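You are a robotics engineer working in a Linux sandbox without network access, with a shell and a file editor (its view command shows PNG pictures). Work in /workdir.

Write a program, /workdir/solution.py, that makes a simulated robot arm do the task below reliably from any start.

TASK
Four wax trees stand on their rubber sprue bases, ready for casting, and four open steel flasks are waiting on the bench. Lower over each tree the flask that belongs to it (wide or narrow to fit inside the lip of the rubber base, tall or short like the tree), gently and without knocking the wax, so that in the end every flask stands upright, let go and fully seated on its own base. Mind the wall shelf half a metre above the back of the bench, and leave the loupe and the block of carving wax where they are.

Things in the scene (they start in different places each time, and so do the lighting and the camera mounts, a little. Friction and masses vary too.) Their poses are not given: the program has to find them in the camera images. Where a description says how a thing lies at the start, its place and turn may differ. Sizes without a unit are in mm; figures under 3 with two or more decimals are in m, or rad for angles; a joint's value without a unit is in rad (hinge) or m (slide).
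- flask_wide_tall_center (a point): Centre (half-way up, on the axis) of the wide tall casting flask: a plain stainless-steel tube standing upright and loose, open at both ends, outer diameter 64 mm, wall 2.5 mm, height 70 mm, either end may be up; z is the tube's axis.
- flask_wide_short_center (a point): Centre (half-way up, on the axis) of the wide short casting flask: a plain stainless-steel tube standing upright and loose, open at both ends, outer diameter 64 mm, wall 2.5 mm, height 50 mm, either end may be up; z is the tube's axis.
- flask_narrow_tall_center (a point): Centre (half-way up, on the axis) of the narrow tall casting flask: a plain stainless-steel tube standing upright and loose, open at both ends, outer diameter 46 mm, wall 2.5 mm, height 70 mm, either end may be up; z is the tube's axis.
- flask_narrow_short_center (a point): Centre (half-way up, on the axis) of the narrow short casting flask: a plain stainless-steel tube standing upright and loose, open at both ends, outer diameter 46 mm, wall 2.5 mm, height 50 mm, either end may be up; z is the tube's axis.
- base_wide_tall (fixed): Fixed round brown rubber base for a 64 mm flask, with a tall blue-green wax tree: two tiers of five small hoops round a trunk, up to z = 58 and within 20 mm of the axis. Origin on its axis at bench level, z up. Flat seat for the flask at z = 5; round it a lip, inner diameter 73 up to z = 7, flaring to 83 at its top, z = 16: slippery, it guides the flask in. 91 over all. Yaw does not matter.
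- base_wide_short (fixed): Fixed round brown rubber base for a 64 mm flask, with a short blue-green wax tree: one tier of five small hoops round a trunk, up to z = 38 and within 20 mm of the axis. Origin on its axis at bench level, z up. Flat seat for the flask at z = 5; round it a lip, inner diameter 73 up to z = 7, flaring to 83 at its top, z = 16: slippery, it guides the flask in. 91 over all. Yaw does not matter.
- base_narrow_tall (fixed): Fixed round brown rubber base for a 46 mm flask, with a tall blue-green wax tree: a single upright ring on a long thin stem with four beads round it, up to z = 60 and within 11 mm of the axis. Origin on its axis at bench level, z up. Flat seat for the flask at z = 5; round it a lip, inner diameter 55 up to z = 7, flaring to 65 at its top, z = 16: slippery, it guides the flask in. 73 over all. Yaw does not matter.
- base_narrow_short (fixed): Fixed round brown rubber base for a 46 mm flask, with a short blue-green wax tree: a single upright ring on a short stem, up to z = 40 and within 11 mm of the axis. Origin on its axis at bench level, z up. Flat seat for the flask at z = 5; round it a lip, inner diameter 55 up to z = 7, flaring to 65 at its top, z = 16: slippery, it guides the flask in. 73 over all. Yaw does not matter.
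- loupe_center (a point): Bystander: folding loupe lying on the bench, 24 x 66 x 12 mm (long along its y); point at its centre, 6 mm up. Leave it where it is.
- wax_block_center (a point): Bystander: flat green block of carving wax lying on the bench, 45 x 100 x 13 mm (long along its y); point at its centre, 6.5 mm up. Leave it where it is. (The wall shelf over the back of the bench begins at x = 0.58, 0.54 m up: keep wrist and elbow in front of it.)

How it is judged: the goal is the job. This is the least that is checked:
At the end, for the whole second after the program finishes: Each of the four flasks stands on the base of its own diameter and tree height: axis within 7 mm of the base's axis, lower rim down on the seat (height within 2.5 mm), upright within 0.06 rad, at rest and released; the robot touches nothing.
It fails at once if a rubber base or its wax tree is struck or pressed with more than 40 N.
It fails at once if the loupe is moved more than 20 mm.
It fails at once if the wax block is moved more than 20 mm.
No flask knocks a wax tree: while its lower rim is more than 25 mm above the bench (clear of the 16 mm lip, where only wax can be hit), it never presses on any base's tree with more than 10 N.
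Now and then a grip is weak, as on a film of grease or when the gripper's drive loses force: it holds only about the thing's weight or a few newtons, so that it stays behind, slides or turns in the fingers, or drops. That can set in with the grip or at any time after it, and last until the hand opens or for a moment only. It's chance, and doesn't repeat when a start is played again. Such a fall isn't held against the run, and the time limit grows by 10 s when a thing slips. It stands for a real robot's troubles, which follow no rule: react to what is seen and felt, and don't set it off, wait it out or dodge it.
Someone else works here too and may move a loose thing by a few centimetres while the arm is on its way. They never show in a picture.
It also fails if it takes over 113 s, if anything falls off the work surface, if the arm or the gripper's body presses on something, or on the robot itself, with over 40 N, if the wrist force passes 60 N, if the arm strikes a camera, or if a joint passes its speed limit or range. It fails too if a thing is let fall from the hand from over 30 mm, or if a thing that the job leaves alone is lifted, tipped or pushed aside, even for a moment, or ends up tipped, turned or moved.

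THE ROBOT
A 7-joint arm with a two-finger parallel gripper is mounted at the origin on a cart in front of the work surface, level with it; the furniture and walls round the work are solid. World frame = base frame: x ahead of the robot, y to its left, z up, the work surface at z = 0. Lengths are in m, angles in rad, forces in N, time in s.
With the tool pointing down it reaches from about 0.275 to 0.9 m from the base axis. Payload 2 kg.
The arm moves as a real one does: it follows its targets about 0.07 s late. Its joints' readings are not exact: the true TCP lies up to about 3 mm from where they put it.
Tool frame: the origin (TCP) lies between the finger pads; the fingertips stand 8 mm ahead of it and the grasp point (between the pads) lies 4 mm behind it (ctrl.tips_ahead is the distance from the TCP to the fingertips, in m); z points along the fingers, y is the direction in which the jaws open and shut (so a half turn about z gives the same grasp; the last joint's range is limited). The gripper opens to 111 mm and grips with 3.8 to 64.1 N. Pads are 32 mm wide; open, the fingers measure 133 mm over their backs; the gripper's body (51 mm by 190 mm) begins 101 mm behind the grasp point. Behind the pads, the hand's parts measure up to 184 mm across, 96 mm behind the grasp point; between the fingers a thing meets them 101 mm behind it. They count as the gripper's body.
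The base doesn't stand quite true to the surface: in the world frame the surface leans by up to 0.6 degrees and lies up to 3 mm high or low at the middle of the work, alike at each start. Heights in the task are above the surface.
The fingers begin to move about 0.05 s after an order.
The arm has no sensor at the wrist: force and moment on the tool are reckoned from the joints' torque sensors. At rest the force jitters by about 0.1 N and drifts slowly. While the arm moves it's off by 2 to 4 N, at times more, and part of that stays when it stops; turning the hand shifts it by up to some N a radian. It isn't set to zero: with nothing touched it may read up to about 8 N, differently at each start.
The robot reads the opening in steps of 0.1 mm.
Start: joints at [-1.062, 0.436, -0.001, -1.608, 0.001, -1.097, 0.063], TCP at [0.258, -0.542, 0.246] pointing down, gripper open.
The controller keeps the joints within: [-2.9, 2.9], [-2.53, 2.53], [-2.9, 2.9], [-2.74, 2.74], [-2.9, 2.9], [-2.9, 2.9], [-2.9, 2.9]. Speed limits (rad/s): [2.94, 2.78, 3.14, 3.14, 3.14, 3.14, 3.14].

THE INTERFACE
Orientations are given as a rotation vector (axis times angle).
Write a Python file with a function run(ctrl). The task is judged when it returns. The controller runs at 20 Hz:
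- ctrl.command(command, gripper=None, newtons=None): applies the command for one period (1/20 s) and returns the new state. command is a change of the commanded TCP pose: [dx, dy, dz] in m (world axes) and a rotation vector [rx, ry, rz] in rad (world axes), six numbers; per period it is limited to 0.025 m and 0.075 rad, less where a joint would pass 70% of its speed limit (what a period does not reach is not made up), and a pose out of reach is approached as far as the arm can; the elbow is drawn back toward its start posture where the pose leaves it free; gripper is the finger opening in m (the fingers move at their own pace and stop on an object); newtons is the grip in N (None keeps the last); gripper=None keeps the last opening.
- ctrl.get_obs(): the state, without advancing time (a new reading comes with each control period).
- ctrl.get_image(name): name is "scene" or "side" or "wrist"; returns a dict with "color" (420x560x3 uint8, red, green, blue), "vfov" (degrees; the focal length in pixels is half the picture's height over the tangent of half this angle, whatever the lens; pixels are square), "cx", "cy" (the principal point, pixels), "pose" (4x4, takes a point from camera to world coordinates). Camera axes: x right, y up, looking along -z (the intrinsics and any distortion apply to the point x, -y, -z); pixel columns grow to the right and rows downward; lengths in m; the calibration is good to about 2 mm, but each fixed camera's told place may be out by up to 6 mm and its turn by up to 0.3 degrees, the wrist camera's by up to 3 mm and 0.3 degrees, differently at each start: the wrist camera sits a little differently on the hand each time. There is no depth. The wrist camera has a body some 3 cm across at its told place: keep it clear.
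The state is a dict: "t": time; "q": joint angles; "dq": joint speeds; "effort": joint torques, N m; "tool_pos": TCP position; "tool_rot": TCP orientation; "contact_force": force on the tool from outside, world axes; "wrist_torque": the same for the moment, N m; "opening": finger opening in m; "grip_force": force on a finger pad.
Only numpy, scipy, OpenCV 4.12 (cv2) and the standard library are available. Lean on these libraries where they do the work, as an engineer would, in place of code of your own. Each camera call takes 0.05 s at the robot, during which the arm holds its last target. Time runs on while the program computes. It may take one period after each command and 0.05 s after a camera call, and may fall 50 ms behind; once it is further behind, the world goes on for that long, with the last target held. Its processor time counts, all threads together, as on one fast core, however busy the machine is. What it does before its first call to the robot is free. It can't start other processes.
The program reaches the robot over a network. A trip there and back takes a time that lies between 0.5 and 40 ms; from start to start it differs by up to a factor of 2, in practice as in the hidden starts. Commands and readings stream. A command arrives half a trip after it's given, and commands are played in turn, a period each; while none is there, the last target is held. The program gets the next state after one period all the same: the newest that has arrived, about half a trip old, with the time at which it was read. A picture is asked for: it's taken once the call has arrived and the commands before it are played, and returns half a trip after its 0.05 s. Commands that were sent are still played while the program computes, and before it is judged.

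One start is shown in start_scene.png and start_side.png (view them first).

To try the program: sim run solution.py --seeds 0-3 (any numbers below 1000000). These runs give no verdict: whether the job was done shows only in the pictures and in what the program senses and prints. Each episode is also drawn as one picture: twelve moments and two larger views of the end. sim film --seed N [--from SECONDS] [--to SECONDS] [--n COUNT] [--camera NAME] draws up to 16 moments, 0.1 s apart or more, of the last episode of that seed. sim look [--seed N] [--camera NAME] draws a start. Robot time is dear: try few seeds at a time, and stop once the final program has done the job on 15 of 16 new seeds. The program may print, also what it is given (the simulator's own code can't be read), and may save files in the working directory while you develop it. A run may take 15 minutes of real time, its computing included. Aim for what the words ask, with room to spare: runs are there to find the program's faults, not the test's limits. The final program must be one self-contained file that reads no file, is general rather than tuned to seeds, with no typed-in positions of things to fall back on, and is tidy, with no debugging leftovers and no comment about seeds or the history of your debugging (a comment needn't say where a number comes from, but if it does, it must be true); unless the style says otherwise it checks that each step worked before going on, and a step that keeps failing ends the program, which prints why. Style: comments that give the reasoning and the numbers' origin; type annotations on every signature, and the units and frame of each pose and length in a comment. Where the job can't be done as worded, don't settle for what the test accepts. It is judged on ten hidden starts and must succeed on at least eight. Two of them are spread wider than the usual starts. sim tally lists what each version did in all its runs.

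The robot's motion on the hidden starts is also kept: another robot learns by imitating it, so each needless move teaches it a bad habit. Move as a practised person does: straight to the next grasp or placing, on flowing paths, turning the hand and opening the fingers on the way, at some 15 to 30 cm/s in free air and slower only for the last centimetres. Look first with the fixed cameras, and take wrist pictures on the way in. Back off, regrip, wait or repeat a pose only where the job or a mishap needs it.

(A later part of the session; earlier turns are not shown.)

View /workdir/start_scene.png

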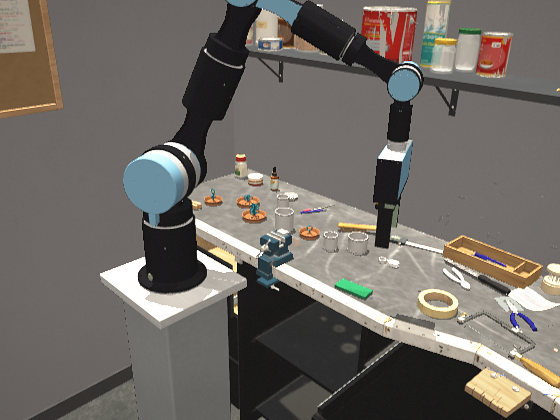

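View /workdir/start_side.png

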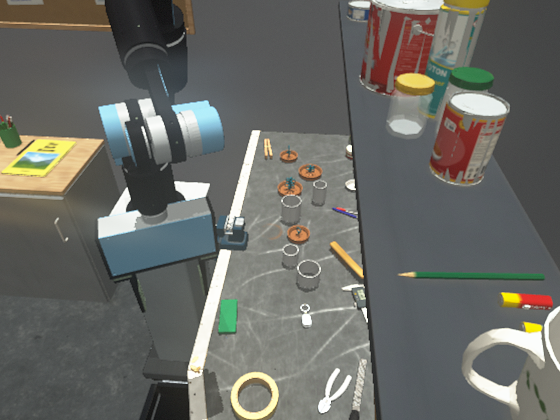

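```bash
cd /workdir && wc -l solution.py && sed -n 1,480p solution.py
```

```bash
cd /workdir && sed -n 480,1100p solution.py | head -c 29000
```

```bash
cd /workdir && cat mkdev.sh; cat show.py; cat t4.py; cat t1.py; ls; ls data; sim tally
```

```text
1274 solution.py
"""Lower each of four steel casting flasks over its own wax tree.

Plan: the two fixed cameras say roughly where everything is. On the way to each
grasp and each placing, wrist pictures are matched against edge models of the
flasks and bases. The held flask and its base are measured with the same camera
from nearly the same pose, so errors of the camera mount and of the joint
readings cancel. The last millimetres of a placing go by touch.

Units: m, rad, s, N. Positions are in the world frame unless a comment says
"tool frame"; pixels are (column, row). A hand pose is the 5-vector
(x, y, z, yaw, pitch) of the TCP: at yaw = pitch = 0 the fingers point down,
the jaws open along world y and the wrist camera is on the +x side.
"""
from __future__ import annotations

import itertools
from dataclasses import dataclass, field
from functools import cached_property, partial
from typing import Any, Callable, Iterable, Sequence

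import cv2
import numpy as np
from scipy import ndimage
from scipy.optimize import linear_sum_assignment
from scipy.spatial.transform import Rotation

Array = np.ndarray
Edges = tuple[Array, Array]  # points on a model's visible edges and unit tangents there

UP = np.array([0.0, 0.0, 1.0])
PERIOD = 0.05  # s, the controller runs at 20 Hz
FIXED_CAMERAS = ("side", "scene")

# Sizes from the task description (m).
WALL = 0.0025
SEAT = 0.005
LIP_TOP = 0.016
TREE_TOP = 0.060
TIPS_AHEAD = 0.008
FINGER_THICKNESS = 0.011  # (133 mm over the backs - 111 mm opening) / 2
PAD_HALF_WIDTH = 0.016
MAX_OPENING = 0.111

# The part of the bench that is searched (m): its width in front of the shelf, its length within reach.
AREA_X, AREA_Y = (0.27, 0.59), (-0.60, 0.56)
GRID_STEP = 0.004
# The vise clamped to the bench's front edge (m): a cylinder round it, triangulated from the cameras.
VISE_XY, VISE_RADIUS, VISE_TOP = np.array([0.29, -0.14]), 0.06, 0.095

# The arm (m), fitted to its joint and TCP readings; its girth is read off the pictures.
SHOULDER_Z, UPPER_ARM, FOREARM, WRIST_TO_TCP, ARM_RADIUS = 0.308, 0.528, 0.422, 0.347, 0.045
SHELF_X, SHELF_Z = 0.58, 0.54
# Where the TCP may travel (x, y in m). The forearm meets the shelf at x = 0.64, the wrist the side wall at y = 0.545.
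TRAVEL_MIN, TRAVEL_MAX = np.array([0.28, -0.62]), np.array([0.585, 0.525])

# TCP heights for travel (m). A seated tall flask is 75 mm high; fingertips and carried flask clear it
# by about 20 mm. Even at CARRY_Z the wrist's top (0.524) passes under the shelf.
EMPTY_Z, CARRY_Z = 0.105, 0.132
SHELF_SAFE_X = 0.45  # m: with the TCP up to here, the wrist is in front of the shelf at any height
VISE_HOP = 0.03  # m of extra height over the vise

SPEED, CAREFUL_SPEED = 0.28, 0.12  # m/s: in free air; round a tree, or with a grip that has slipped
TURN_SPEED = 1.0  # rad/s
CREEP_SPEED = 0.018  # m/s: the arm answers some 0.15 s late, so it overruns a touch by under 3 mm

# The arm is stiff: at a touch the force jumps to what the pads hold, measured as 2.3 times the grip.
# So the pads serve as a slip clutch, and the grip is eased for the last centimetre of a placing.
GRIP, LIGHT_GRIP, FIRM_GRIP = 12.0, 4.5, 30.0  # N; the heaviest flask weighs about 2.6 N
JAW_MARGIN = 0.011  # m between each open pad and the flask
UPRIGHT = 0.1  # rad: smaller tilts are left to the jaws and the seat to put right
MAX_TRIES = 5  # grasps of one flask
MAX_LOOKS = 10  # wrist pictures on one leg


class Mishap(Exception):
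    """A step did not work; the flask is looked for and fetched anew."""


class Failure(Exception):
    """A step keeps failing; the program ends."""


class Slip(Exception):
    """The flask is felt to move between the pads."""


@dataclass(frozen=True)
class Kind:
    """One size of flask, with the base that belongs to it."""

    name: str
    radius: float  # m, outer
    height: float  # m

    @property
    def base_radius(self) -> float:
        """Outer radius of the base's lip (m): 91 for a 64 flask, 73 for a 46 one."""
        return self.radius + 0.0135

    @property
    def tree_radius(self) -> float:
        """How far the wax reaches from the axis (m): 20 mm on a wide base, 11 on a narrow one."""
        return self.radius - 0.012

    @property
    def tall(self) -> bool:
        return self.height > 0.06

    @property
    def grasp_height(self) -> float:
        """TCP above the lower rim (m). The fingertips then end 15 mm or more above the
        lip when the flask is seated, and the flask's centre hangs below the pads' centre."""
        return 0.041 if self.tall else 0.034


KINDS = (Kind("wide tall", 0.032, 0.070), Kind("wide short", 0.032, 0.050),
         Kind("narrow tall", 0.023, 0.070), Kind("narrow short", 0.023, 0.050))


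@dataclass(frozen=True)
class Tube:
    """A flask's pose: centre (m) and unit axis, in the world frame or, when held, the tool frame."""

    kind: Kind
    centre: Array
    axis: Array

    @property
    def foot(self) -> Array:
        """Centre of the lower rim (m, same frame)."""
        return self.centre - self.axis * self.kind.height / 2

    @property
    def top(self) -> Array:
        """Centre of the upper rim (m, same frame)."""
        return self.centre + self.axis * self.kind.height / 2

    @property
    def tilt(self) -> float:
        """Angle between the axis and the frame's z line (rad)."""
        return float(np.arccos(min(1.0, abs(self.axis[2]))))

    def moved(self, frame: Array) -> Tube:
        """The same flask after the 4x4 transform `frame`."""
        return Tube(self.kind, frame[:3, :3] @ self.centre + frame[:3, 3], frame[:3, :3] @ self.axis)


def unit(v: Array) -> Array:
    return v / (np.linalg.norm(v, axis=-1, keepdims=True) + 1e-12)


def apart(a: Array, b: Array) -> Array:
    """Horizontal distance (m) between points, or arrays of points."""
    return np.hypot(a[..., 0] - b[..., 0], a[..., 1] - b[..., 1])


def standing(kind: Kind, foot: Array) -> Tube:
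    """A flask upright with its lower rim's centre at `foot` (m)."""
    return Tube(kind, foot + UP * kind.height / 2, UP)


def resting(kind: Kind, tilt: float) -> list[Tube]:
    """A flask over the origin, touching the bench at this tilt (rad), in headings some 15 degrees apart."""
    height = kind.height / 2 * np.cos(tilt) + kind.radius * np.sin(tilt)
    headings = np.arange(0, np.pi if tilt > 1.5 else 2 * np.pi, 0.26 / max(np.sin(tilt), 0.01))
    return [Tube(kind, height * UP, Rotation.from_euler("ZY", [heading, tilt]).apply(UP)) for heading in headings]


# ------------------------------------------------------------------------------------------ pictures


class View:
    """One picture with its camera model and the images derived from it."""

    def __init__(self, shot: dict[str, Any]) -> None:
        self.rgb = np.ascontiguousarray(shot["color"])
        self.focal = self.rgb.shape[0] / 2 / np.tan(np.radians(shot["vfov"]) / 2)  # pixels
        lens = np.array([[self.focal, 0, -shot["cx"]], [0, -self.focal, -shot["cy"]], [0, 0, -1]])
        self.pose = np.asarray(shot["pose"])  # camera to world
        self.eye = self.pose[:3, 3]
        self.matrix = lens @ self.pose[:3, :3].T  # offset from the eye to homogeneous pixel
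        self.clear = np.ones(self.rgb.shape[:2], np.float32)  # 0 where the hand is in the way
        self.tool = np.eye(4)  # tool to world when a wrist picture was taken
        self.sharp = True  # False if taken at speed, when a long exposure may smear thin edges

    def project(self, points: Array) -> Array:
        q = (points - self.eye) @ self.matrix.T
        return q[..., :2] / np.maximum(q[..., 2:], 1e-3)

    def project_copies(self, offsets: Array, places: Array) -> Array:
        """Pixels [place, offset] of a set of points (m, relative) copied to many places (m)."""
        a = (offsets @ self.matrix.T).astype(np.float32)
        b = ((places - self.eye) @ self.matrix.T).astype(np.float32)
        scale = 1 / np.maximum(b[:, 2:] + a[:, 2], 1e-3)
        return np.dstack([(b[:, :1] + a[:, 0]) * scale, (b[:, 1:2] + a[:, 1]) * scale])

    def normals(self, edges: Edges) -> Array:
        """Unit normals, in the picture, of model edges."""
        points, tangents = edges
        return unit(self.project(points + 1e-4 * tangents) - self.project(points))[:, ::-1] * (1, -1)

    def hide(self, points: Array) -> None:
        """Marks what lies behind the convex hull of `points` (m) as not seen."""
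        cv2.fillConvexPoly(self.clear, cv2.convexHull(self.project(points).astype(np.int32)), 0.0)

    def hide_tube(self, tube: Tube) -> None:
        rim = tube.foot + spokes(tube.axis, self.eye - tube.centre, 24) * (tube.kind.radius + 0.002)
        self.hide(np.vstack([rim, rim + tube.axis * tube.kind.height]))

    def hide_box(self, *sides: Sequence[float]) -> None:
        """Hides a box given by its x, y and z ranges in the tool frame (m)."""
        self.hide(np.array(list(itertools.product(*sides))) @ self.tool[:3, :3].T + self.tool[:3, 3])

    def hide_hand(self, opening: float) -> None:
        """Hides the gripper's body and fingers in a wrist picture, with a little to spare."""
        self.hide_box((-0.021, 0.021), (-0.1, 0.1), (-0.15, -0.1))
        finger = opening / 2 + np.array([-0.001, FINGER_THICKNESS + 0.003])
        for side in (-1, 1):
            self.hide_box((-0.018, 0.018), side * finger, (-0.1, TIPS_AHEAD + 0.001))

    @cached_property
    def tone(self) -> Array:
        """Log colour, in which an edge is as strong in shadow as in the light."""
        return cv2.GaussianBlur(cv2.LUT(self.rgb, np.log(np.arange(256, dtype=np.float32) + 30)), (0, 0), 0.6)

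    @cached_property
    def redness(self) -> Array:
        """Log of red over blue: steps at a base's outline but hardly at a shadow's."""
        return self.tone[..., 0] - self.tone[..., 2]

    @cached_property
    def hsv(self) -> Array:
        return cv2.cvtColor(self.rgb, cv2.COLOR_RGB2HSV)

    @cached_property
    def rubber(self) -> Array:
        return (cv2.inRange(self.hsv, (4, 70, 40), (15, 255, 255)) > 0) * self.clear

    @cached_property
    def wax(self) -> Array:
        return (cv2.inRange(self.hsv, (75, 45, 30), (100, 255, 255)) > 0) * self.clear

    @cached_property
    def coloured(self) -> Array:
        """1 where the colour is too saturated for steel."""
        return (self.hsv[..., 1] > 60).astype(np.float32)

    @cached_property
    def edge_field(self) -> Array:
        """Edge direction as a doubled angle (cos, sin), fading out for weak edges.
        Doubling drops the sign: with the lighting, steel is lighter or darker than the bench."""
        grey = cv2.cvtColor(self.tone, cv2.COLOR_RGB2GRAY)
        gx, gy = cv2.Sobel(grey, -1, 1, 0, scale=1 / 8), cv2.Sobel(grey, -1, 0, 1, scale=1 / 8)
        weight = self.clear / (gx * gx + gy * gy + 0.025 ** 2)
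        return cv2.merge([(gx * gx - gy * gy) * weight, 2 * gx * gy * weight])


def sample(image: Array, pixels: Array) -> Array:
    """The image's values at an [n, m, 2] array of pixels; 0 outside it."""
    return cv2.remap(image, pixels.astype(np.float32, copy=False), None, cv2.INTER_LINEAR)


def grid(xs: Sequence[float], ys: Sequence[float], step: float) -> Array:
    """[row, column, xyz] points (m) on the bench, rows along y."""
    x, y = np.meshgrid(np.arange(*xs, step), np.arange(*ys, step))
    return np.dstack([x, y, np.zeros_like(x)])


def peaks(score: Array, places: Array, count: int, spacing: float) -> list[tuple[float, Array]]:
    """The `count` best (score, place) pairs that are `spacing` (m) apart, best first."""
    score, places, found = score.ravel().copy(), places.reshape(-1, 3), []
    for _ in range(count):
        best = int(score.argmax())
        found.append((float(score[best]), places[best]))
        score[((places[:, :2] - places[best, :2]) ** 2) @ np.ones(2) < spacing ** 2] = -9.0
    return found


def best_near(score: Array, places: Array, site: Array, reach: float) -> tuple[float, Array]:
    """The best (score, place) within `reach` (m) of `site`."""
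    near = apart(places, site) < reach
    best = score[near].argmax()
    return float(score[near][best]), places[near][best]


def best_layout(maps: Array, places: Array, spacing: float) -> list[Array]:
    """One place (m) for each score map, each at a site of its own, with the best total score."""
    sites = peaks(maps.max(0), places, len(maps) + 2, spacing)
    options = [[best_near(score, places, site, spacing / 2) for _, site in sites] for score in maps]
    _, chosen = linear_sum_assignment([[score for score, _ in row] for row in options], maximize=True)
    return [row[i][1] for row, i in zip(options, chosen)]


# --------------------------------------------------------------------------------------- edge models


def spokes(axis: Array, to_eye: Array, count: int) -> Array:
    """`count` unit vectors round `axis`, symmetric about the direction to the camera."""
    side = unit(np.cross(axis, to_eye))
    angle = (np.arange(count)[:, None] + 0.5) * 2 * np.pi / count
    return np.cos(angle) * np.cross(side, axis) + np.sin(angle) * side


def tube_edges(tube: Tube, eye: Array, count: int) -> Edges:
    """The edges of a flask that a camera at `eye` (m) sees, with `count` points to a full circle."""
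    radius, height, bore = tube.kind.radius, tube.kind.height, tube.kind.radius - WALL
    to_eye = eye - tube.centre
    axis = tube.axis if to_eye @ tube.axis > 0 else -tube.axis
    half, rise = axis * height / 2, to_eye @ axis
    aside = to_eye - rise * axis
    distance = np.linalg.norm(aside)
    slant = distance / np.hypot(distance, rise)  # 0 seen end on, 1 seen from the side
    out = spokes(axis, to_eye, count)
    facing = out @ aside > radius
    open_end = np.full(count, rise - height / 2 > 0.3 * distance)  # wide enough to show its two edges apart
    # The far end's inner edge shows where its line of sight leaves through the near opening.
    leaving = bore * out + (aside - bore * out) * height / (rise + height / 2)
    arcs = [(half, radius, open_end | (facing != (rise > height / 2))), (half, bore, open_end),
            (-half, radius, facing), (-half, bore, open_end & (np.linalg.norm(leaving, axis=1) < bore - 0.001))]
    if slant > 0.9 and distance < 0.5:  # a dark line 4.5 mm from each end tells a lying flask's length from its width
        arcs += [(sign * (half - 0.0045 * axis), radius, facing) for sign in (-1, 1)]
    around = np.cross(axis, out)
    across = np.abs(around @ unit(to_eye)) < 0.9  # elsewhere the points would crowd together in the picture
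    points = [tube.centre + end + r * out[seen & across] for end, r, seen in arcs]
    tangents = [around[seen & across] for _, _, seen in arcs]
    if distance > 1.5 * radius:  # the two flanks, with points as dense in the picture as on the rims
        steps = max(2, int(count * height / (2 * np.pi * radius) * slant))
        along = ((np.arange(steps)[:, None] + 0.5) / steps * 2 - 1) * half
        cos = radius / distance
        for sin in np.sqrt(1 - cos ** 2) * np.array([-1, 1]):
            points.append(tube.centre + along + cos * (cos * aside + sin * np.cross(axis, aside)))
            tangents.append(np.tile(axis, (steps, 1)))
    return np.vstack(points), np.vstack(tangents)


def base_outline(radius: float, foot: Array, eye: Array, count: int) -> Edges:
    """Silhouette of a base at `foot` (m): the lip's top, and on the near side its bottom, 3 mm narrower."""
    inset = 0.003
    out = spokes(UP, eye - foot, count)
    top = foot + LIP_TOP * UP + radius * out
    near = (out * (eye - top)).sum(1) / (eye - top)[:, 2] * LIP_TOP > inset
    return np.where(near[:, None], foot + (radius - inset) * out, top), np.cross(UP, out)


def edge_support(view: View, edge_field: Array, edges: Edges, origin: Array, places: Array) -> Array:
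    """For a model drawn at `origin` and copied to each of `places` (m): how well (up to 1) the
    picture's edges run along it. A model more than half hidden is marked down."""
    nx, ny = view.normals(edges).T
    wanted = np.c_[nx * nx - ny * ny, 2 * nx * ny].astype(np.float32).ravel()
    pixels = view.project_copies(edges[0] - origin, places)
    seen = np.maximum(sample(view.clear, pixels).sum(1), len(nx) / 2)
    return sample(edge_field, pixels).reshape(len(places), -1) @ wanted / seen


def flask_score(view: View, edge_field: Array, tube: Tube, feet: Array, count: int = 16) -> Array:
    """How much the picture looks like this flask, posed about the origin, moved to each of `feet`
    (m, close together): its edges are there, and no colour between them."""
    middle = feet.mean(0)
    tube = Tube(tube.kind, tube.centre + middle, tube.axis)
    edges = tube_edges(tube, view.eye, count)
    body = tube.centre + 0.7 * (edges[0][::3] - tube.centre)
    tinted = sample(view.coloured, view.project_copies(body - middle, feet)).mean(1)
    return edge_support(view, edge_field, edges, middle, feet) - 0.6 * tinted


def base_score(view: View, kind: Kind, feet: Array) -> Array:
    """How much the picture looks like a base of this width at each of `feet` (m, close together):
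    rubber just inside its outline and none just outside."""
    middle = feet.mean(0)

    def share(image: Array, radius: float) -> Array:
        pixels = view.project_copies(base_outline(radius, middle, view.eye, 16)[0] - middle, feet)
        return sample(image, pixels).sum(1) / np.maximum(sample(view.clear, pixels).sum(1), 6)

    return (0.7 * share(view.rubber, kind.base_radius - 0.005) - share(view.rubber, kind.base_radius + 0.005)
            + 0.3 * share(np.maximum(view.rubber, view.wax), kind.base_radius / 2))


def score_map(scorer: Callable[[Array], Array], places: Array) -> Array:
    """Scores over a grid of places (m), in strips within which a thing looks alike to a fixed camera."""
    return np.vstack([scorer(strip.reshape(-1, 3)).reshape(strip.shape[:2]) for strip in np.array_split(places, 10)])


@dataclass(frozen=True)
class Match:
    """Result of laying a model on a picture."""

    shift: Array  # m
    turn: Array  # rotation vector about the pivot
    score: float  # share of the seen edge points that found an edge
    seen: float  # share of the edge points that are neither hidden nor outside the picture


def match_edges(view: View, image: Array, edges: Edges, pivot: Array, shifts: Sequence[Array],
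                turns: Sequence[Array] = ()) -> Match:
    """Moves model edges onto the picture's. `shifts` (m) and `turns` (rad, about `pivot`) are the
    free motions, each as long as its search range. All combinations are tried first, because a
    rim's two edges are only 3 pixels apart and a local fit could pair them up wrongly."""
    pixels = view.project(edges[0])
    seen = sample(view.clear, pixels[None])[0] > 0.99
    if seen.sum() < 12:
        return Match(np.zeros(3), np.zeros(3), 0.0, 0.0)
    points, pixels, normals = edges[0][seen], pixels[seen], view.normals(edges)[seen]
    offsets = np.arange(-10, 10.1, 0.5)  # pixels along each normal
    profiles = np.atleast_3d(sample(image, pixels[:, None] + normals[:, None] * offsets[:, None]))
    slope = (np.gradient(profiles, 0.5, axis=1) ** 2).mean(2)
    crests = (slope == ndimage.maximum_filter1d(slope, 3, axis=1)) * slope / (slope + 0.03 ** 2)
    crests[:, [0, -1]] = 0
    motions = [*shifts, *(np.cross(turn, points - pivot) for turn in turns)]
    jacobian = 100 * np.stack([((view.project(points + m / 100) - pixels) * normals).sum(1) for m in motions], 1)

    def nearness(miss: Array) -> Array:
        return np.exp(-0.5 * (miss / 0.7) ** 2)

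    support = np.minimum(crests @ nearness(offsets[:, None] - offsets), 1)
    steps = np.linspace(-1, 1, 7 if len(motions) < 5 else 5)
    trials = np.stack(np.meshgrid(*[steps] * len(motions)), -1).reshape(-1, len(motions))
    cells = np.clip(np.rint((trials @ jacobian.T - offsets[0]) * 2).astype(int), 0, len(offsets) - 1)
    move = trials[support[np.arange(len(points)), cells].sum(1).argmax()]
    for _ in range(6):  # damped least squares towards the nearest crests
        miss = offsets - (jacobian @ move)[:, None]
        weight = crests * nearness(miss)
        normal = (jacobian.T * weight.sum(1)) @ jacobian + np.eye(len(move))
        move = move + np.linalg.solve(normal, jacobian.T @ (weight * miss).sum(1))
    return Match(move[:len(shifts)] @ np.array(shifts), move[len(shifts):] @ np.reshape(turns, (-1, 3)),
                 float(np.minimum(weight.sum(1), 1).mean()), float(seen.mean()))


def free_shifts(view: View, point: Array, reach: float) -> list[Array]:
    """Search ranges (m): `reach` sideways, and 6 mm of height along the line of sight."""
    ray = view.eye - point
    return [np.array([reach, 0, 0]), np.array([0, reach, 0]), 0.006 * ray / ray[2]]


def fit_tube(view: View, tube: Tube, turns: Sequence[Array] = ()) -> tuple[Match, Tube]:
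    """Refines a flask's pose that is right to about 3 mm."""
    for reach in (0.003, 0.001):
        top = tube.top
        match = match_edges(view, view.tone, tube_edges(tube, view.eye, 40), top, free_shifts(view, top, reach), turns)
        axis = Rotation.from_rotvec(match.turn).apply(tube.axis)
        tube = Tube(tube.kind, top + match.shift - axis * tube.kind.height / 2, axis)
        if match.score < 0.35:
            break
    return match, tube


def is_flask(match: Match) -> bool:
    """Flasks score about 0.6 to 0.8. Other things stay under 0.5, unless only part of them is seen."""
    return match.seen > 0.5 and match.score > 0.5 + 0.25 * (1 - match.seen)


def find_standing(view: View) -> list[Tube]:
    """The upright flasks in a wrist picture. Grey rings are the candidates; a ring's size at
    the two possible heights, and the rest of the tube, tell which flask it is."""
    places = grid(AREA_X, AREA_Y, 0.003) + 0.06 * UP  # midway between the two heights
    places = places[sample(view.clear, view.project(places)) > 0]
    if len(places) == 0:
        return []
    grey_edges = cv2.GaussianBlur(view.edge_field, (0, 0), 1.5) * (1 - view.coloured)[..., None]
    middle, found = places.mean(0), []
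    out = spokes(UP, view.eye - middle, 20)
    for pair in (KINDS[:2], KINDS[2:]):
        rim = (middle + (pair[0].radius - WALL / 2) * out, np.cross(UP, out))
        rings = peaks(edge_support(view, grey_edges, rim, middle, places), places, 4, 0.02)
        for (support, place), kind in itertools.product(rings, pair):
            if support > 0.35:
                top = view.eye + (place - view.eye) * (kind.height - view.eye[2]) / (place[2] - view.eye[2])
                match, tube = fit_tube(view, standing(kind, top - kind.height * UP))
                if is_flask(match) and -0.009 < tube.foot[2] < 0.009 + SEAT:
                    found.append((match.score, tube))
    kept: list[Tube] = []
    for _, tube in sorted(found, key=lambda item: -item[0]):
        if all(tube.kind != other.kind and apart(tube.centre, other.centre) > 0.04 for other in kept):
            kept.append(tube)
    return kept


def tilts(tube: Tube, reach: float) -> list[Array]:
    """Two search ranges of `reach` (rad) across a flask's axis."""
    first = unit(np.cross(tube.axis, (0.6, 0.8, 0.1)))
```

```text
    first = unit(np.cross(tube.axis, (0.6, 0.8, 0.1)))
    return [reach * first, reach * np.cross(tube.axis, first)]


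def find_fallen(view: View, kind: Kind, around: Array) -> Tube | None:
    """A dropped flask within 0.13 m of `around` (m), however it stands, leans or lies."""
    edge_field = cv2.GaussianBlur(view.edge_field, (0, 0), 1.5) * view.clear[..., None]
    tiles = grid((-0.12, 0.13), (-0.12, 0.13), 0.04) + (*around[:2], 0.003)  # it may rest on a seat or a lip
    tiles = tiles[(sample(view.clear, view.project(tiles)) > 0) & (apart(tiles, around) < 0.13)]
    cell = grid((-0.0195, 0.02), (-0.0195, 0.02), 0.003).reshape(-1, 3)
    guesses = []
    for tilt in np.linspace(0, np.pi / 2, 6):
        for tube, tile in itertools.product(resting(kind, tilt), tiles):
            score = flask_score(view, edge_field, tube, tile + cell, 24)
            guesses.append((score.max(), Tube(kind, tube.centre + tile + cell[score.argmax()], tube.axis)))
    guesses.sort(key=lambda item: -item[0])
    fits = []
    for _, guess in guesses[:25]:
        _, tube = fit_tube(view, guess, tilts(guess, 0.15))
        match, tube = fit_tube(view, tube, tilts(tube, 0.06))
        lowest = tube.centre[2] - resting(kind, tube.tilt)[0].centre[2]
        if is_flask(match) and -0.010 < lowest < LIP_TOP + 0.006 and tube.centre[0] < AREA_X[1]:
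            fits.append((match.score, Tube(kind, tube.centre, tube.axis * np.copysign(1, tube.axis[2]))))
    return max(fits, key=lambda fit: fit[0])[1] if fits else None


def find_held(view: View, held: Tube, slipped: bool = False) -> Tube | None:
    """The flask between the pads (tool frame), starting from where it was last. In the hand's shadow
    its height reads up to 5 mm wrong, so height and tilt are kept unless it has clearly moved."""
    tube = held.moved(view.tool)
    for reach in (0.004, 0.001):
        match = match_edges(view, view.tone, tube_edges(tube, view.eye, 40), tube.top, reach * view.tool[:3, :2].T)
        tube = Tube(tube.kind, tube.centre + match.shift, tube.axis)
    if slipped or match.score < 0.55:
        # It can only have slid along the pads or turned about the jaws' axis.
        slides = np.array([(x, 0, z) for x in np.arange(-0.016, 0.017, 0.002) for z in np.arange(-0.009, 0.04, 0.003)])
        guesses = []
        for angle in np.linspace(-0.5, 0.5, 11):
            turned = Tube(held.kind, held.centre, Rotation.from_euler("y", angle).apply(held.axis)).moved(view.tool)
            places = turned.centre + slides @ view.tool[:3, :3].T
            support = edge_support(view, view.edge_field, tube_edges(turned, view.eye, 24), turned.centre, places)
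            guesses.append((support.max(), Tube(held.kind, places[support.argmax()], turned.axis)))
        guesses.sort(key=lambda item: -item[0])
        fits = [fit_tube(view, guess, [0.06 * view.tool[:3, 1]]) for _, guess in guesses[:3]]
        match, tube = max((match.score + 0.1, match, tube), *((m.score, m, t) for m, t in fits),
                          key=lambda item: item[0])[1:]
    return tube.moved(np.linalg.inv(view.tool)) if match.score > 0.4 else None


# ------------------------------------------------------------------------------- what is on the bench


@dataclass
class Base:
    """A rubber base and the evidence on it so far."""

    width: Kind  # either kind of its width
    guess: Array  # m, its foot according to the fixed cameras
    foot: Array  # m, on its axis at bench level
    measured: bool = False  # by the wrist camera
    levels: list[tuple[float, float]] = field(default_factory=list)  # (bench height in m, weight)
    votes: list[tuple[float, float]] = field(default_factory=list)  # (-1 for a short tree to 1 for a tall one, weight)

    @property
    def tallness(self) -> float:
        return sum(vote * weight for vote, weight in self.votes) / (0.05 + sum(weight for _, weight in self.votes))

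    def judge_tree(self, view: View, foot: Array, error: float) -> None:
        """Votes on the tree of a base at `foot`, known to `error` (both m). Measured in the pictures:
        the wax's centroid is 26 mm up on a short tree and 37 mm on a tall one, and seen from the side a
        short tree covers under half the area, the dividing line being 550 mm2 if wide and 190 if narrow."""
        low, high = view.project(np.array([foot + 0.008 * UP, foot + TREE_TOP * UP]))
        distance = np.linalg.norm(view.eye - foot)
        scale = view.focal / distance  # pixels per m
        region = np.zeros(view.wax.shape, np.uint8)
        girth = int(2 * self.width.tree_radius * scale) + 3
        cv2.line(region, np.rint(low).astype(int), np.rint(high).astype(int), 1, girth)
        pixels = cv2.findNonZero(region)
        if pixels is None:
            return
        wax = pixels[sample(view.wax, pixels) > 0]
        in_sight = sample(view.clear, np.linspace(low, high, 8)[None]).min() > 0.5
        if len(wax) < 3 or not in_sight:
            return
        height = 0.008 + (TREE_TOP - 0.008) * (wax.mean(0) - low) @ (high - low) / ((high - low) @ (high - low))
        if not 0.021 < height < 0.046:  # something hides part of the tree, or another one shows behind it
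            return
        slant = apart(view.eye, foot) / distance  # from straight above, height doesn't show
        weight = (slant * 0.001 / error) ** 2
        self.votes.append((float(np.clip((height - 0.0315) / 0.005, -1, 1)), weight))
        if distance > 0.8:
            area = len(wax) / scale ** 2 / (550e-6 if self.width.radius > 0.03 else 190e-6)
            self.votes.append((float(np.clip(np.log(area) / 0.4, -1, 1)), weight))

    def measure(self, view: View) -> None:
        """Refines the base's place and its tree's height, if a wrist picture shows enough of it."""
        reach = 0.009 if self.measured else 0.036
        feet = grid((-reach, reach), (-reach, reach), 0.003).reshape(-1, 3) + self.foot
        score = base_score(view, self.width, feet)
        if score.max() < 0.55:
            return
        foot = feet[score > score.max() - 0.03].mean(0)
        for reach in (0.004, 0.001):
            outline = base_outline(self.width.base_radius, foot, view.eye, 60)
            match = match_edges(view, view.redness, outline, foot, free_shifts(view, foot, reach))
            foot = foot + match.shift
        if match.score < 0.65 or match.seen < 0.4 or abs(foot[2]) > 0.015:
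            return
        # Height comes from apparent size: best for a whole outline, close by and straight below.
        self.levels.append((foot[2], match.seen ** 4 / np.linalg.norm(view.eye - foot) ** 6))
        level = np.average([z for z, _ in self.levels], weights=[w for _, w in self.levels])
        self.foot = foot + (view.eye - foot) * (level - foot[2]) / (view.eye[2] - foot[2])
        self.measured = True
        if match.seen > 0.9:
            self.judge_tree(view, foot, 0.001 if view.sharp else 0.002)


class Bench:
    """Where the bases and flasks are: guessed from the fixed cameras, confirmed by the wrist camera."""

    def __init__(self, views: Sequence[View]) -> None:
        self.first_views = views
        self.places = places = grid(AREA_X, AREA_Y, GRID_STEP)
        bases = [np.array([score_map(partial(base_score, view, kind), places) for kind in KINDS[::2]])
                 for view in views]
        flasks = [np.array([score_map(partial(flask_score, view, view.edge_field, resting(kind, 0)[0]), places)
                            for kind in KINDS]) for view in views]

        # The cameras' mount errors shift their maps by up to 2 cm each; the bases bring them into line.
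        first, second = (np.maximum(maps.max(0), 0) ** 2 for maps in bases)
        slack = 12  # grid cells
        overlap = cv2.matchTemplate(np.pad(first, slack), second, cv2.TM_CCORR)
        offset = np.array(cv2.minMaxLoc(overlap)[3]) - slack
        self.moves = (-(offset // 2), offset - offset // 2)  # for each camera, grid cells in x and y

        feet = best_layout(self.fuse(bases)[[0, 0, 1, 1]], places, 0.06)
        self.bases = [Base(kind, foot, foot) for kind, foot in zip(KINDS, feet)]
        for (i, base), (view, maps, move) in itertools.product(enumerate(self.bases), zip(views, bases, self.moves)):
            _, foot = best_near(maps[i // 2], places, base.foot[:2] - move * GRID_STEP, 0.01)
            base.judge_tree(view, foot, 0.004)
        # One cell of slack between the cameras; the plain scores keep the peaks sharp.
        self.likely = self.fuse(ndimage.maximum_filter(maps, (1, 3, 3)) for maps in flasks) + 0.1 * self.fuse(flasks)
        self.searched = np.zeros(places.shape[:2], bool)  # cells where no flask still to be found can be
        for base in self.bases:
            self.rule_out(base.foot)
        self.bias = np.zeros(3)  # m, what the wrist camera finds the fixed cameras' guesses to be short of
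        self.flasks: dict[Kind, Tube] = {}  # seen by the wrist camera
        self.seated: dict[Kind, Base] = {}
        self.dropped: dict[Kind, Array] = {}  # where (m) each was last known; it may no longer be upright

    def fuse(self, both: Iterable[Array]) -> Array:
        """Joins the two cameras' score maps, leaning to the better one: a thing may be hidden from the other."""
        a, b = (ndimage.shift(maps, (0, dy, dx), order=0) for maps, (dx, dy) in zip(both, self.moves))
        return 0.7 * np.maximum(a, b) + 0.3 * np.minimum(a, b)

    def rule_out(self, place: Array) -> None:
        """No flask still to be found stands at `place` (m)."""
        self.searched |= apart(self.places, place) < 0.055

    def base(self, kind: Kind) -> Base:
        """Of the free bases of its width, the one with the taller or the shorter tree."""
        if kind in self.seated:
            return self.seated[kind]
        free = [base for base in self.bases
                if base.width.radius == kind.radius and all(base is not taken for taken in self.seated.values())]
        return sorted(free, key=lambda base: base.tallness)[-1 if kind.tall else 0]

    def sites(self) -> dict[Kind, Array]:
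        """The flasks' places (m): as last seen, or else the likeliest one not yet searched."""
        sites = {kind: tube.centre for kind, tube in self.flasks.items()}
        missing = [kind for kind in KINDS if kind not in sites and kind not in self.dropped]
        if missing:
            maps = self.likely[[KINDS.index(kind) for kind in missing]] - self.searched
            sites.update(zip(missing, best_layout(maps, self.places, 0.05) + self.bias))
        return self.dropped | sites

    def doubtful(self, kind: Kind, site: Array) -> bool:
        """Whether `site` (m) is only a poor guess; good ones score 0.45 and more."""
        score = self.likely[KINDS.index(kind)].flat[apart(self.places + self.bias, site).argmin()]
        return kind not in self.flasks and score < 0.42

    def obstacles(self, skip: Kind) -> Array:
        """Upright cylinders, rows (x, y, radius, top) in m, that the hand must miss when it takes flask `skip`."""
        rows = [(*VISE_XY, VISE_RADIUS, VISE_TOP)]
        rows += [(*site[:2], kind.radius, kind.height + SEAT) for kind, site in self.sites().items() if kind != skip]
        for base in self.bases:
            rows += [(*base.foot[:2], base.width.base_radius, LIP_TOP),
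                     (*base.foot[:2], base.width.tree_radius, TREE_TOP)]
        return np.array(rows)

    def update(self, view: View, held: Tube | None = None) -> dict[Kind, Tube]:
        """Takes in a wrist picture and returns the loose, standing flasks found in it. `held` is the
        flask between the fingers (world frame), if any."""
        if held:
            view.hide_tube(held)
        tubes = {}
        for tube in find_standing(view):
            rivals = [kind for kind, other in self.flasks.items() if apart(other.centre, tube.centre) < 0.035]
            if (held and tube.kind == held.kind) or any(kind in self.seated for kind in (tube.kind, *rivals)):
                continue
            for kind in rivals:
                del self.flasks[kind]
            tubes[tube.kind] = self.flasks[tube.kind] = tube
            self.rule_out(tube.centre)
        if view.sharp:  # plain view is 60 pixels, a flask's radius and a guess's error, from whatever hides
            room = cv2.distanceTransform(np.pad(view.clear.astype(np.uint8), 1), cv2.DIST_L2, 3)[1:-1, 1:-1]
            self.searched |= sample(room, view.project(self.places + 0.06 * UP)) > 60

        clear = view.clear.copy()
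        for tube in self.flasks.values():
            if held is None or tube.kind != held.kind:
                view.hide_tube(tube)
        for base in self.bases:
            if all(base is not taken for taken in self.seated.values()):
                base.measure(view)
        view.clear = clear
        if errors := [base.foot - base.guess for base in self.bases if base.measured]:
            self.bias = np.mean(errors, axis=0)
        for base in self.bases:
            if not base.measured:
                base.foot = base.guess + self.bias
        return tubes

    def check_seated(self, tube: Tube) -> bool:
        """Notes whether a flask, just seen and let go, stands on its seat. The lip leaves it 4.5 mm
        of play; one caught on the lip would lean by 0.17 rad or more, or stand 11 mm too high."""
        base = self.base(tube.kind)
        offset = tube.top - base.foot - (SEAT + tube.kind.height) * UP
        self.flasks[tube.kind] = tube
        if np.hypot(*offset[:2]) < 0.0065 and offset[2] < 0.009 and tube.tilt < UPRIGHT:
            self.seated[tube.kind] = base
            self.dropped.pop(tube.kind, None)
        return tube.kind in self.seated

    def lose(self, kind: Kind, near: Array) -> None:
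        """Notes that a flask is somewhere about `near` (m), in any attitude."""
        self.flasks.pop(kind, None)
        self.dropped[kind] = near

    def find_dropped(self, view: View, kind: Kind) -> Tube | None:
        """Looks for a dropped flask in a wrist picture taken at rest."""
        self.flasks.pop(kind, None)
        tube = self.update(view).get(kind)
        if tube:
            match, tube = fit_tube(view, tube, tilts(tube, 0.15))
            if match.score > 0.6:
                return tube
        for other in self.flasks.values():
            if other.kind != kind:
                view.hide_tube(other)
        return find_fallen(view, kind, self.dropped[kind]) or tube

    def trace_dropped(self, views: Sequence[View], kind: Kind, tried: Sequence[Array]) -> None:
        """Guesses from new fixed pictures where a flask has rolled to: where its edges have appeared
        since the start, away from the other flasks and from the places `tried` (m), the nearer the likelier."""
        maps = []
        for view, first in zip(views, self.first_views):
            new_edges = (view.edge_field - first.edge_field) * view.clear[..., None]
            scores = [score_map(partial(flask_score, view, new_edges, tube), self.places)
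                      for tube in resting(kind, 0) + resting(kind, np.pi / 2)]
            maps.append(ndimage.maximum_filter(np.max(scores, axis=0), 3)[None])
        score = self.fuse(maps)[0] - 0.3 * apart(self.places, tried[0])
        for place in [*tried, *(site for other, site in self.sites().items() if other != kind)]:
            score -= apart(self.places + self.bias, place) < 0.045
        self.dropped[kind] = peaks(score, self.places, 1, 0.0)[0][1] + self.bias


# --------------------------------------------------------------------------------------------- motion


def hand_rotation(pose: Array) -> Rotation:
    """Tool-to-world rotation of a hand pose, or of an array of them."""
    return Rotation.from_euler("ZY", pose[..., 3:]) * Rotation.from_rotvec([np.pi, 0, 0])


def open_gap(kind: Kind) -> float:
    """Finger opening (m) for taking or leaving a flask."""
    return 2 * (kind.radius + JAW_MARGIN)


def hand_room(poses: Array, gap: float, obstacles: Array) -> Array:
    """For each hand pose, the least distance (m) of fingers, body and camera from the obstacles and the bench."""
    backs = np.array([1, -1]) * (gap / 2 + FINGER_THICKNESS)
    fingers = itertools.product((-PAD_HALF_WIDTH, 0, PAD_HALF_WIDTH), backs, (TIPS_AHEAD, -0.015, -0.04, -0.07))
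    body = itertools.product((-0.026, 0.026), np.linspace(-0.095, 0.095, 7), (-0.1, -0.15))
    parts = np.array([*fingers, *body, (0.082, 0, -0.189)])  # tool frame; the last is the camera's outer side
    points = np.einsum("nij,pj->npi", hand_rotation(poses).as_matrix(), parts) + poses[:, None, :3]
    beside = apart(points[:, :, None], obstacles) - obstacles[:, 2]
    # Passing above a thing counts double: heights are known better than the places of neighbours.
    above = 2 * (points[:, :, None, 2] - obstacles[:, 3])
    # The body also keeps above the bystanders, and above the tools and jars at the back of the bench.
    floor = np.where(points[..., 0] > SHELF_X, 0.09, 0.02) * (parts[:, 2] < -0.09)
    return np.minimum(np.maximum(beside, above).min((1, 2)), 2 * (points[..., 2] - floor).min(1))


def arm_fits(poses: Array) -> Array:
    """For each hand pose, whether the arm, elbow up, holds it well clear of shelf, wall and itself."""
    fingers = hand_rotation(poses).apply(UP)
    wrist = poses[:, :3] - WRIST_TO_TCP * fingers
    reach = wrist - SHOULDER_Z * UP
    span = np.linalg.norm(reach, axis=1, keepdims=True)
    along = (span ** 2 + UPPER_ARM ** 2 - FOREARM ** 2) / (2 * span)
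    upward = unit(UP - reach * reach[:, 2:] / span ** 2)
    elbow = SHOULDER_Z * UP + along * reach / span + np.sqrt(np.maximum(UPPER_ARM ** 2 - along ** 2, 0)) * upward
    forearm = np.linspace(elbow, wrist, 12)
    # The forearm runs 0.05 m to one side of the wrist, which may be the shelf's side.
    to_shelf = np.hypot(np.maximum(SHELF_X - 0.04 - forearm[..., 0], 0), np.maximum(SHELF_Z - forearm[..., 2], 0))
    return ((to_shelf.min(0) > ARM_RADIUS + 0.008) & (wrist[:, 0] < 0.68) & (span[:, 0] < 0.88)
            & (np.hypot(wrist[:, 0], wrist[:, 1]) > 0.28) & (wrist[:, 1] < TRAVEL_MAX[1])
            & (np.abs(poses[:, 3] - np.arctan2(wrist[:, 1], wrist[:, 0])) < 2.3)  # the last joint's range
            & ((unit(wrist - elbow) * fingers).sum(1) < np.cos(0.4)))  # a straight wrist is singular


@dataclass(frozen=True)
class Stroke:
    """A straight change of the hand pose whose speed rises and falls in cosine ramps."""

    change: Array  # 5-vector
    start: float  # s on the arm's clock
    duration: float  # s
    ramp: float  # s

    @property
    def end(self) -> float:
        return self.start + self.duration

    def done(self, time: float) -> Array:
        """The part of the change that is made by `time`."""
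        def travel(t: float) -> float:
            if t >= self.ramp:
                return t - self.ramp / 2
            return max(0.0, t / 2 - self.ramp / (2 * np.pi) * np.sin(np.pi * max(t, 0.0) / self.ramp))

        span = self.duration - self.ramp
        return self.change * (travel(time - self.start) - travel(time - self.start - span)) / span


class Arm:
    """Plays strokes added on top of one another: overlapping them rounds the corners of a path,
    and a correction is one more stroke that blends into the motion under way."""

    def __init__(self, ctrl: Any) -> None:
        self.ctrl = ctrl
        self.state = ctrl.get_obs()
        rotation = Rotation.from_rotvec(self.state["tool_rot"])
        self.pose = np.r_[self.state["tool_pos"], rotation.as_euler("ZYX")[:2]]  # as commanded
        self.origin = self.pose.copy()  # the pose that the strokes add to
        self.strokes: list[Stroke] = []
        self.clock = 0.0  # s; stands still while a picture is taken
        self.opening = float(self.state["opening"])  # m, as commanded
        self.force = GRIP
        self.watch: Callable[[], None] | None = None  # called after every period
        shot = ctrl.get_image("wrist")
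        tool = np.eye(4)
        tool[:3, :3], tool[:3, 3] = rotation.as_matrix(), self.state["tool_pos"]
        self.tool_in_camera = np.linalg.inv(shot["pose"]) @ tool  # the arm is at rest, so the two poses agree
        self.first_view = self.wrist_view(shot)

    def wrist_view(self, shot: dict[str, Any]) -> View:
        view = View(shot)
        view.tool = view.pose @ self.tool_in_camera
        view.hide_hand(self.state["opening"])
        view.sharp = apart(self.pose, self.state["tool_pos"]) < 0.004  # the lag of a hand at 6 cm/s
        return view

    def fixed_views(self) -> list[View]:
        """Pictures from the two fixed cameras, with the hand up to the wrist marked as in the way."""
        views = [View(self.ctrl.get_image(name)) for name in FIXED_CAMERAS]
        for view in views:
            view.tool[:3, :3], view.tool[:3, 3] = hand_rotation(self.pose).as_matrix(), self.pose[:3]
            view.hide_box((-0.03, 0.03), (-0.075, 0.075), (-0.1, 0.015))
            view.hide_box((-0.05, 0.05), (-0.11, 0.11), (-0.4, -0.09))
        return views

    def look(self) -> View:
        return self.wrist_view(self.ctrl.get_image("wrist"))

    def at(self, time: float) -> Array:
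        return self.origin + sum((stroke.done(time) for stroke in self.strokes), np.zeros(5))

    @property
    def end(self) -> float:
        return max([self.clock, *(stroke.end for stroke in self.strokes)])

    @property
    def goal(self) -> Array:
        return self.at(self.end)

    def add(self, change: Array, start: float | None = None, speed: float = SPEED, until: float = 0.0) -> Stroke:
        """Adds a stroke that begins at `start` (default: now) and ends no sooner than `until`."""
        start = self.clock if start is None else max(start, self.clock)
        length = max(np.linalg.norm(change[:3]), np.abs(change[3:]).max() * speed / TURN_SPEED)
        ramp = float(np.clip(np.sqrt(length / 0.6), 0.1, 0.5))  # 0.6 m/s2 on average
        duration = max(2 * ramp, length / speed + ramp)
        spare = max(0.0, until - start - duration)
        self.strokes.append(Stroke(change, start, duration + spare, ramp + spare / 2))
        return self.strokes[-1]

    def rise(self, height: float, start: float | None = None, speed: float = SPEED) -> Stroke:
        """Adds a vertical stroke of `height` (m, negative for down)."""
        return self.add(np.array([0, 0, height, 0, 0]), start, speed)

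    def tick(self, rate: float = 1.0) -> None:
        self.clock += rate * PERIOD
        target = self.at(self.clock)
        turn = (hand_rotation(target) * hand_rotation(self.pose).inv()).as_rotvec()
        self.state = self.ctrl.command(np.r_[target[:3] - self.pose[:3], turn], self.opening, self.force)
        self.pose = target
        self.origin = self.origin + sum((s.change for s in self.strokes if s.end <= self.clock), np.zeros(5))
        self.strokes = [stroke for stroke in self.strokes if stroke.end > self.clock]
        if self.watch:
            self.watch()

    def run_to(self, time: float) -> None:
        while self.clock < time - 1e-6:
            self.tick()

    def stop(self) -> None:
        """Drops the rest of the motion at once."""
        self.origin, self.strokes = self.pose.copy(), []

    def freeze(self) -> None:
        """Stops in the least distance: takes back the lead that the target has over the hand."""
        self.stop()
        self.origin[:3] = self.state["tool_pos"]
        self.tick()

    def brake(self) -> None:
        """Slows to a halt along the path within 0.2 s."""
        for rate in (0.8, 0.55, 0.3, 0.1):
            self.tick(rate)
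        self.stop()


# ------------------------------------------------------------------------------------------------ job


class Job:
    """Fetches and seats the flasks one by one."""

    def __init__(self, ctrl: Any) -> None:
        views = [View(ctrl.get_image(name)) for name in FIXED_CAMERAS]
        self.arm = Arm(ctrl)
        self.bench = Bench(views)
        self.bench.update(self.arm.first_view)
        self.held: Tube | None = None  # tool frame
        self.sound = self.arm.state  # the readings when the grip was last known to hold
        self.spots: list[Array] = []  # m, where flasks were taken from the bench: clear of bystanders

    def say(self, text: str) -> None:
        print(f"{self.arm.state['t']:5.1f} s  {text}")

    # ---- planning

    def next_kind(self, todo: Sequence[Kind]) -> Kind:
        """The first flask of the order with the shortest empty runs. A dropped one is dealt with at once;
        one whose place is doubtful waits, as the wrist camera may come across it meanwhile."""
        sites = self.bench.sites()
        todo = [kind for kind in todo if not self.bench.doubtful(kind, sites[kind])] or todo

        def empty_runs(order: Sequence[Kind]) -> float:
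            starts = [self.arm.pose, *(self.bench.base(kind).foot for kind in order)]
            return sum(float(apart(start, sites[kind])) for start, kind in zip(starts, order))

        return next(iter(self.bench.dropped), None) or min(itertools.permutations(todo), key=empty_runs)[0]

    def yaws(self) -> Array:
        """The yaws (rad) to choose from with the hand upright; all are within the last joint's range."""
        return np.r_[self.arm.goal[3], np.linspace(-1.6, 1.6, 33)]

    def best_pose(self, kind: Kind, poses: Array, dislike: Array | float = 0.0) -> Array:
        """Of these hand poses, one with 12 mm of room if there is any, and then the one nearest the
        present pose and to yaw 0, where the wrist camera sees along the bench."""
        present = self.arm.goal
        room = hand_room(poses, open_gap(kind), self.bench.obstacles(kind))
        fits = np.ones(len(poses), bool)
        if np.abs(poses[:, 4]).max() > UPRIGHT:  # leaning swings the wrist about: check the way there too
            way = np.array([present + share * (poses - present) for share in (0.33, 0.67, 1.0)])
            way[..., 2] = CARRY_Z
            fits = np.all([arm_fits(stage) for stage in (*way, poses)], axis=0)
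        cost = (np.abs(poses[:, 3] - present[3]) + 1.5 * np.maximum(np.abs(poses[:, 3]) - 0.3, 0)
                + 5 * apart(poses, present) + 400 * np.maximum(0.012 - room, 0) + dislike + 100 * ~fits)
        best = cost.argmin()
        if room[best] < -0.002 or not fits[best]:
            raise Mishap(f"there is no room for the hand at the {kind.name} flask")
        return poses[best]

    def grasp_pose(self, tube: Tube) -> Array:
        """Hand pose for taking a flask. For a leaning or lying one the jaws' axis is level and across
        it, and the hand leans part of the way with it, so that tipping the hand over stands it up."""
        kind = tube.kind
        if tube.tilt < UPRIGHT:
            point = tube.foot + kind.grasp_height * tube.axis
            return self.best_pose(kind, np.array([(*point, yaw, 0) for yaw in self.yaws()]))
        poses, dislike = [], []
        for axis in (tube.axis, -tube.axis) if tube.tilt > 1.3 else (tube.axis,):  # either end may be up
            tilt, side = np.arccos(axis[2]), np.copysign(1, axis[0])
            yaw = np.arctan2(side * axis[1], side * axis[0])
            leans = [lean for lean in tilt * np.array([0, 0.35, 0.5, 0.65, 1]) if max(lean, tilt - lean) < 1.1]
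            for lean, along, up in itertools.product(leans, (-0.006, 0.0, 0.008), (0.0, 0.004, 0.008, 0.012)):
                point = tube.centre + (kind.grasp_height - kind.height / 2 + along) * axis + up * UP
                poses.append((*point, yaw, side * lean))
                dislike.append(3 * max(lean, 1.1 * (tilt - lean)) + 60 * (abs(along) + up))
        return self.best_pose(kind, np.array(poses), np.array(dislike))

    def placing_pose(self, feet: Sequence[Array]) -> Array:
        """Hand pose that stands the held flask upright with its lower rim at one of `feet` (m)."""
        held = self.held
        pitch = np.arctan2(-held.axis[0], -held.axis[2])
        pitch *= abs(pitch) > 0.04  # smaller readings are noise
        yaws = self.yaws() if abs(pitch) < 2 * UPRIGHT else np.linspace(-2.2, 2.2, 45)
        poses = np.array([(*foot, yaw, pitch) for foot in feet for yaw in yaws])
        poses[:, :3] -= hand_rotation(poses).apply(held.foot)
        return self.best_pose(held.kind, poses)

    def steer(self, pose: Array, start: float | None = None, speed: float = SPEED, until: float = 0.0) -> float:
        """Bends the path so that it ends above `pose`, turned like it; returns the time of arrival."""
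        arm = self.arm
        goal = arm.goal
        change = np.r_[np.clip(pose[:2], TRAVEL_MIN, TRAVEL_MAX), goal[2], pose[3:]] - goal
        if np.abs(change).max() < 1e-4:
            return max(arm.clock, until)
        stroke = arm.add(change, start, speed, until)
        if np.hypot(*change[:2]) > 0.05:
            times = np.arange(stroke.start, stroke.end, PERIOD)
            close = [t for t in times if apart(arm.at(t)
```

```text
#!/bin/bash
# solution + recorder
cp solution.py dev.py
cat >> dev.py <<P

_run = run
DROPS=$1
import random
_st=dict(n=0,left=0,at=None,count=0)
def inject(s,c,g,log):
    # test-only: lets go of the flask for a moment in mid-carry
    if not log: return g
    o=log[-1][2]
    if _st['left']>0:
        _st['left']-=1; return _st['g']
    if o['grip_force']>8 and o['tool_pos'][2]>.12 and np.hypot(c[0],c[1])>.008 and _st['count']<DROPS and random.random()<.07:
        _st.update(left=1,g=o['opening']+.004,count=_st['count']+1); print('INJECT',round(o['t'],2),np.round(o['tool_pos'],3)); return _st['g']
    return g
def run(ctrl):
    import pickle, time, traceback, os, glob
    log=[]; ims=[]
    class Rec:
        tips_ahead=ctrl.tips_ahead
        def __init__(s): s.t=time.process_time()
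        def get_obs(s): return ctrl.get_obs()
        def command(s,c,g=None,n=None):
            g=inject(s,c,g,log)
            dt=time.process_time()-s.t; o=ctrl.command(c,g,n); log.append((np.array(c),g,o,dt)); s.t=time.process_time(); return o
        def get_image(s,n):
            b=ctrl.get_obs(); im=ctrl.get_image(n); d=dict(im); d.update(name=n,before=b,i=len(log)); ims.append(d); s.t=time.process_time(); return im
    try: _run(Rec())
    except Exception: traceback.print_exc(file=__import__('sys').stdout)
    finally:
        k=f'{time.time():.3f}'
        pickle.dump((log,ims),open(f'data/r{k}.pkl','wb')); print('log',k,'pics',len(ims),'slowest ms',np.round(sorted([l[3]*1000 for l in log])[-4:]))
P
import sys,glob,pickle,cv2,numpy as np
f=[g for g in sorted(glob.glob('data/r*.pkl')) if sys.argv[1] in g][-1]
log,ims=pickle.load(open(f,'rb'))
t0,t1=float(sys.argv[2]),float(sys.argv[3])
I=[]
for i in ims:
    if i['name']=='wrist' and t0<=i['before']['t']<=t1:
        a=i['color'][:330,:,::-1].copy();cv2.putText(a,f"{i['before']['t']:.2f}",(5,322),0,.6,(0,255,255),2);I.append(a)
I=I[:12]
while len(I)%3: I.append(I[0]*0)
cv2.imwrite('m0.png',np.vstack([np.hstack(I[j:j+3]) for j in range(0,len(I),3)]))
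if len(sys.argv)>4:
  np.set_printoptions(precision=1,suppress=True,linewidth=200)
  for c,g,o,dt in log:
    if float(sys.argv[4])<=o['t']<=float(sys.argv[5]): print(f"{o['t']:.2f}",c[:3]*20000,o['tool_pos']*1000,o['contact_force'],f"{o['opening']*1000:.1f} {o['grip_force']:.1f}")
from solution import *
import pickle,glob
np.set_printoptions(precision=1,suppress=True)
def views(f):
    log,ims=pickle.load(open(f,'rb'));W=[i for i in ims if i['name']=='wrist']
    o=W[0]['before'];T=np.eye(4);T[:3,:3]=Rotation.from_rotvec(o['tool_rot']).as_matrix();T[:3,3]=o['tool_pos'];X=np.linalg.inv(W[0]['pose'])@T
    for i in W:
        v=View(i);v.tool=v.pose@X;v.hide_hand(i['before']['opening']);yield v,i['before']
if __name__=='__main__':
  for f in sorted(glob.glob('data/r*.pkl'))[1:]:
    print(f);last=[];held=None
    for v,o in views(f):
        if o['grip_force']<3:
            held=None;last=find_standing(v) or last;continue
        if held is None:
            t=min(last,key=lambda t:apart(t.centre,v.tool[:3,3]));held=t.moved(np.linalg.inv(v.tool));print(' ',t.kind.name,held.foot*1000)
        t=held.moved(v.tool);top=t.centre+t.axis*t.kind.height/2
        for r in (.004,.001):
            m=match_edges(v,v.tone,tube_edges(t,v.eye,40),top,[v.tool[:3,0]*r,v.tool[:3,1]*r]);t=Tube(t.kind,t.centre+m.shift,t.axis)
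        m2,t2=fit_tube(v,t,[0.06*v.tool[:3,1]]);m3,t3=fit_tube(v,t)
        I=np.linalg.inv(v.tool)
        print(f"     {o['t']:.1f} lat {m.score:.2f} {t.moved(I).foot*1000} | z {m3.score:.2f} {t3.moved(I).foot*1000} | free {m2.score:.2f} {t2.moved(I).foot*1000} {t2.moved(I).axis[0]:.3f} seen {m.seen:.2f}")
from solution import *
import pickle,time
L=pickle.load(open('data/looks.pkl','rb'))
rows=[]
rng=np.random.default_rng(1)
for s in range(40):
    V=[]
    for n in ('side','scene'):
        sh=dict(L[n,s]);T=sh['pose'].copy();T[:3,3]+=rng.uniform(-.004,.004,3);T[:3,:3]=Rotation.from_rotvec(rng.uniform(-.003,.003,3)).as_matrix()@T[:3,:3];sh['pose']=T;V.append(View(sh))
    b=Bench(V);F=b.sites()
    print(s,np.round([b.base(k).tallness for k in KINDS],2),end=' | ' if s%2==0 else '\n')
    v=V[0]
    im=cv2.resize(v.rgb,None,fx=3,fy=3,interpolation=cv2.INTER_CUBIC)[...,::-1].copy()
    off=np.r_[b.moves[0]*GRID_STEP,0]
    for k in KINDS:
        c=(0,0,255) if k.tall else (0,255,255)
        for q in v.project(tube_edges(standing(k,F[k]-off),v.eye,12)[0]): cv2.circle(im,tuple((q*3+1).astype(int)),2,c,-1)
        for q in v.project(base_outline(k.base_radius,b.base(k).foot-off,v.eye,16)[0]): cv2.circle(im,tuple((q*3+1).astype(int)),2,c,-1)
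    im=np.rot90(im[115*3:375*3,235*3:350*3]).copy();im=cv2.resize(im,None,fx=.62,fy=.62,interpolation=cv2.INTER_AREA);cv2.putText(im,str(s),(2,15),0,.5,(0,0,255),2);rows.append(im)
cv2.imwrite(f'm1.png',np.vstack([np.hstack(rows[i:i+4]) for i in range(0,40,4)]))
ba.py
data
dev.py
kin.py
looks
m0.png
m1.png
m2.png
m3.png
mkdev.sh
mkposes.py
pics
probe.py
show.py
solution.py
start_scene.png
start_side.png
t1.py
t2.py
t3.py
t4.py
t5.py
t6.py
t7.py
vis.py
looks.pkl
r1799214835.333.pkl
r1799214941.713.pkl
r1799214954.358.pkl
r1799214971.994.pkl
r1799214972.952.pkl
r1799215385.512.pkl
r1799215400.915.pkl
r1799215406.270.pkl
r1799215409.707.pkl
r1799215623.339.pkl
r1799215648.224.pkl
r1799215664.584.pkl
r1799215720.041.pkl
r1799215877.757.pkl
r1799215885.450.pkl
r1799215885.506.pkl
r1799215949.842.pkl
r1799215958.645.pkl
r1799216003.706.pkl
r1799216019.543.pkl
r1799216095.294.pkl
r1799216740.801.pkl
r1799216758.045.pkl
r1799216759.734.pkl
r1799216799.675.pkl
r1799216896.244.pkl
r1799216906.931.pkl
r1799216918.856.pkl
r1799216923.552.pkl
s0.pkl
s1.pkl
version 1, probe.py: 2 runs, on seeds 0-1; peak wrist force 0 N, highest fall 0 mm, largest shift of a thing to be left alone 0 mm
version 2, probe.py: 2 runs, on seeds 0,3; peak wrist force 3 N, highest fall 0 mm, largest shift of a thing to be left alone 0 mm
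version 3, dev.py: 1 runs, on seeds 0; peak wrist force 31 N, highest fall 0 mm, largest shift of a thing to be left alone 0 mm
version 4, dev.py: 4 runs, on seeds 0-3; peak wrist force 9 N, highest fall 0 mm, largest shift of a thing to be left alone 0 mm
version 5, dev.py: 4 runs, on seeds 4-7; peak wrist force 19 N, highest fall 0 mm, largest shift of a thing to be left alone 0 mm
version 6, dev.py: 4 runs, on seeds 6,8-10; peak wrist force 9 N, highest fall 681 mm, largest shift of a thing to be left alone 0 mm
version 7, dev.py: 8 runs, on seeds 11-18; peak wrist force 40 N, highest fall 0 mm, largest shift of a thing to be left alone 0 mm
version 8, dev.py: 4 runs, on seeds 11,15,20,25; peak wrist force 9 N, highest fall 0 mm, largest shift of a thing to be left alone 0 mm
version 9, dev.py: 4 runs, on seeds 6,8-10; peak wrist force 8 N, highest fall 61 mm, largest shift of a thing to be left alone 25 mm
The program as it stands hasn't run.
```

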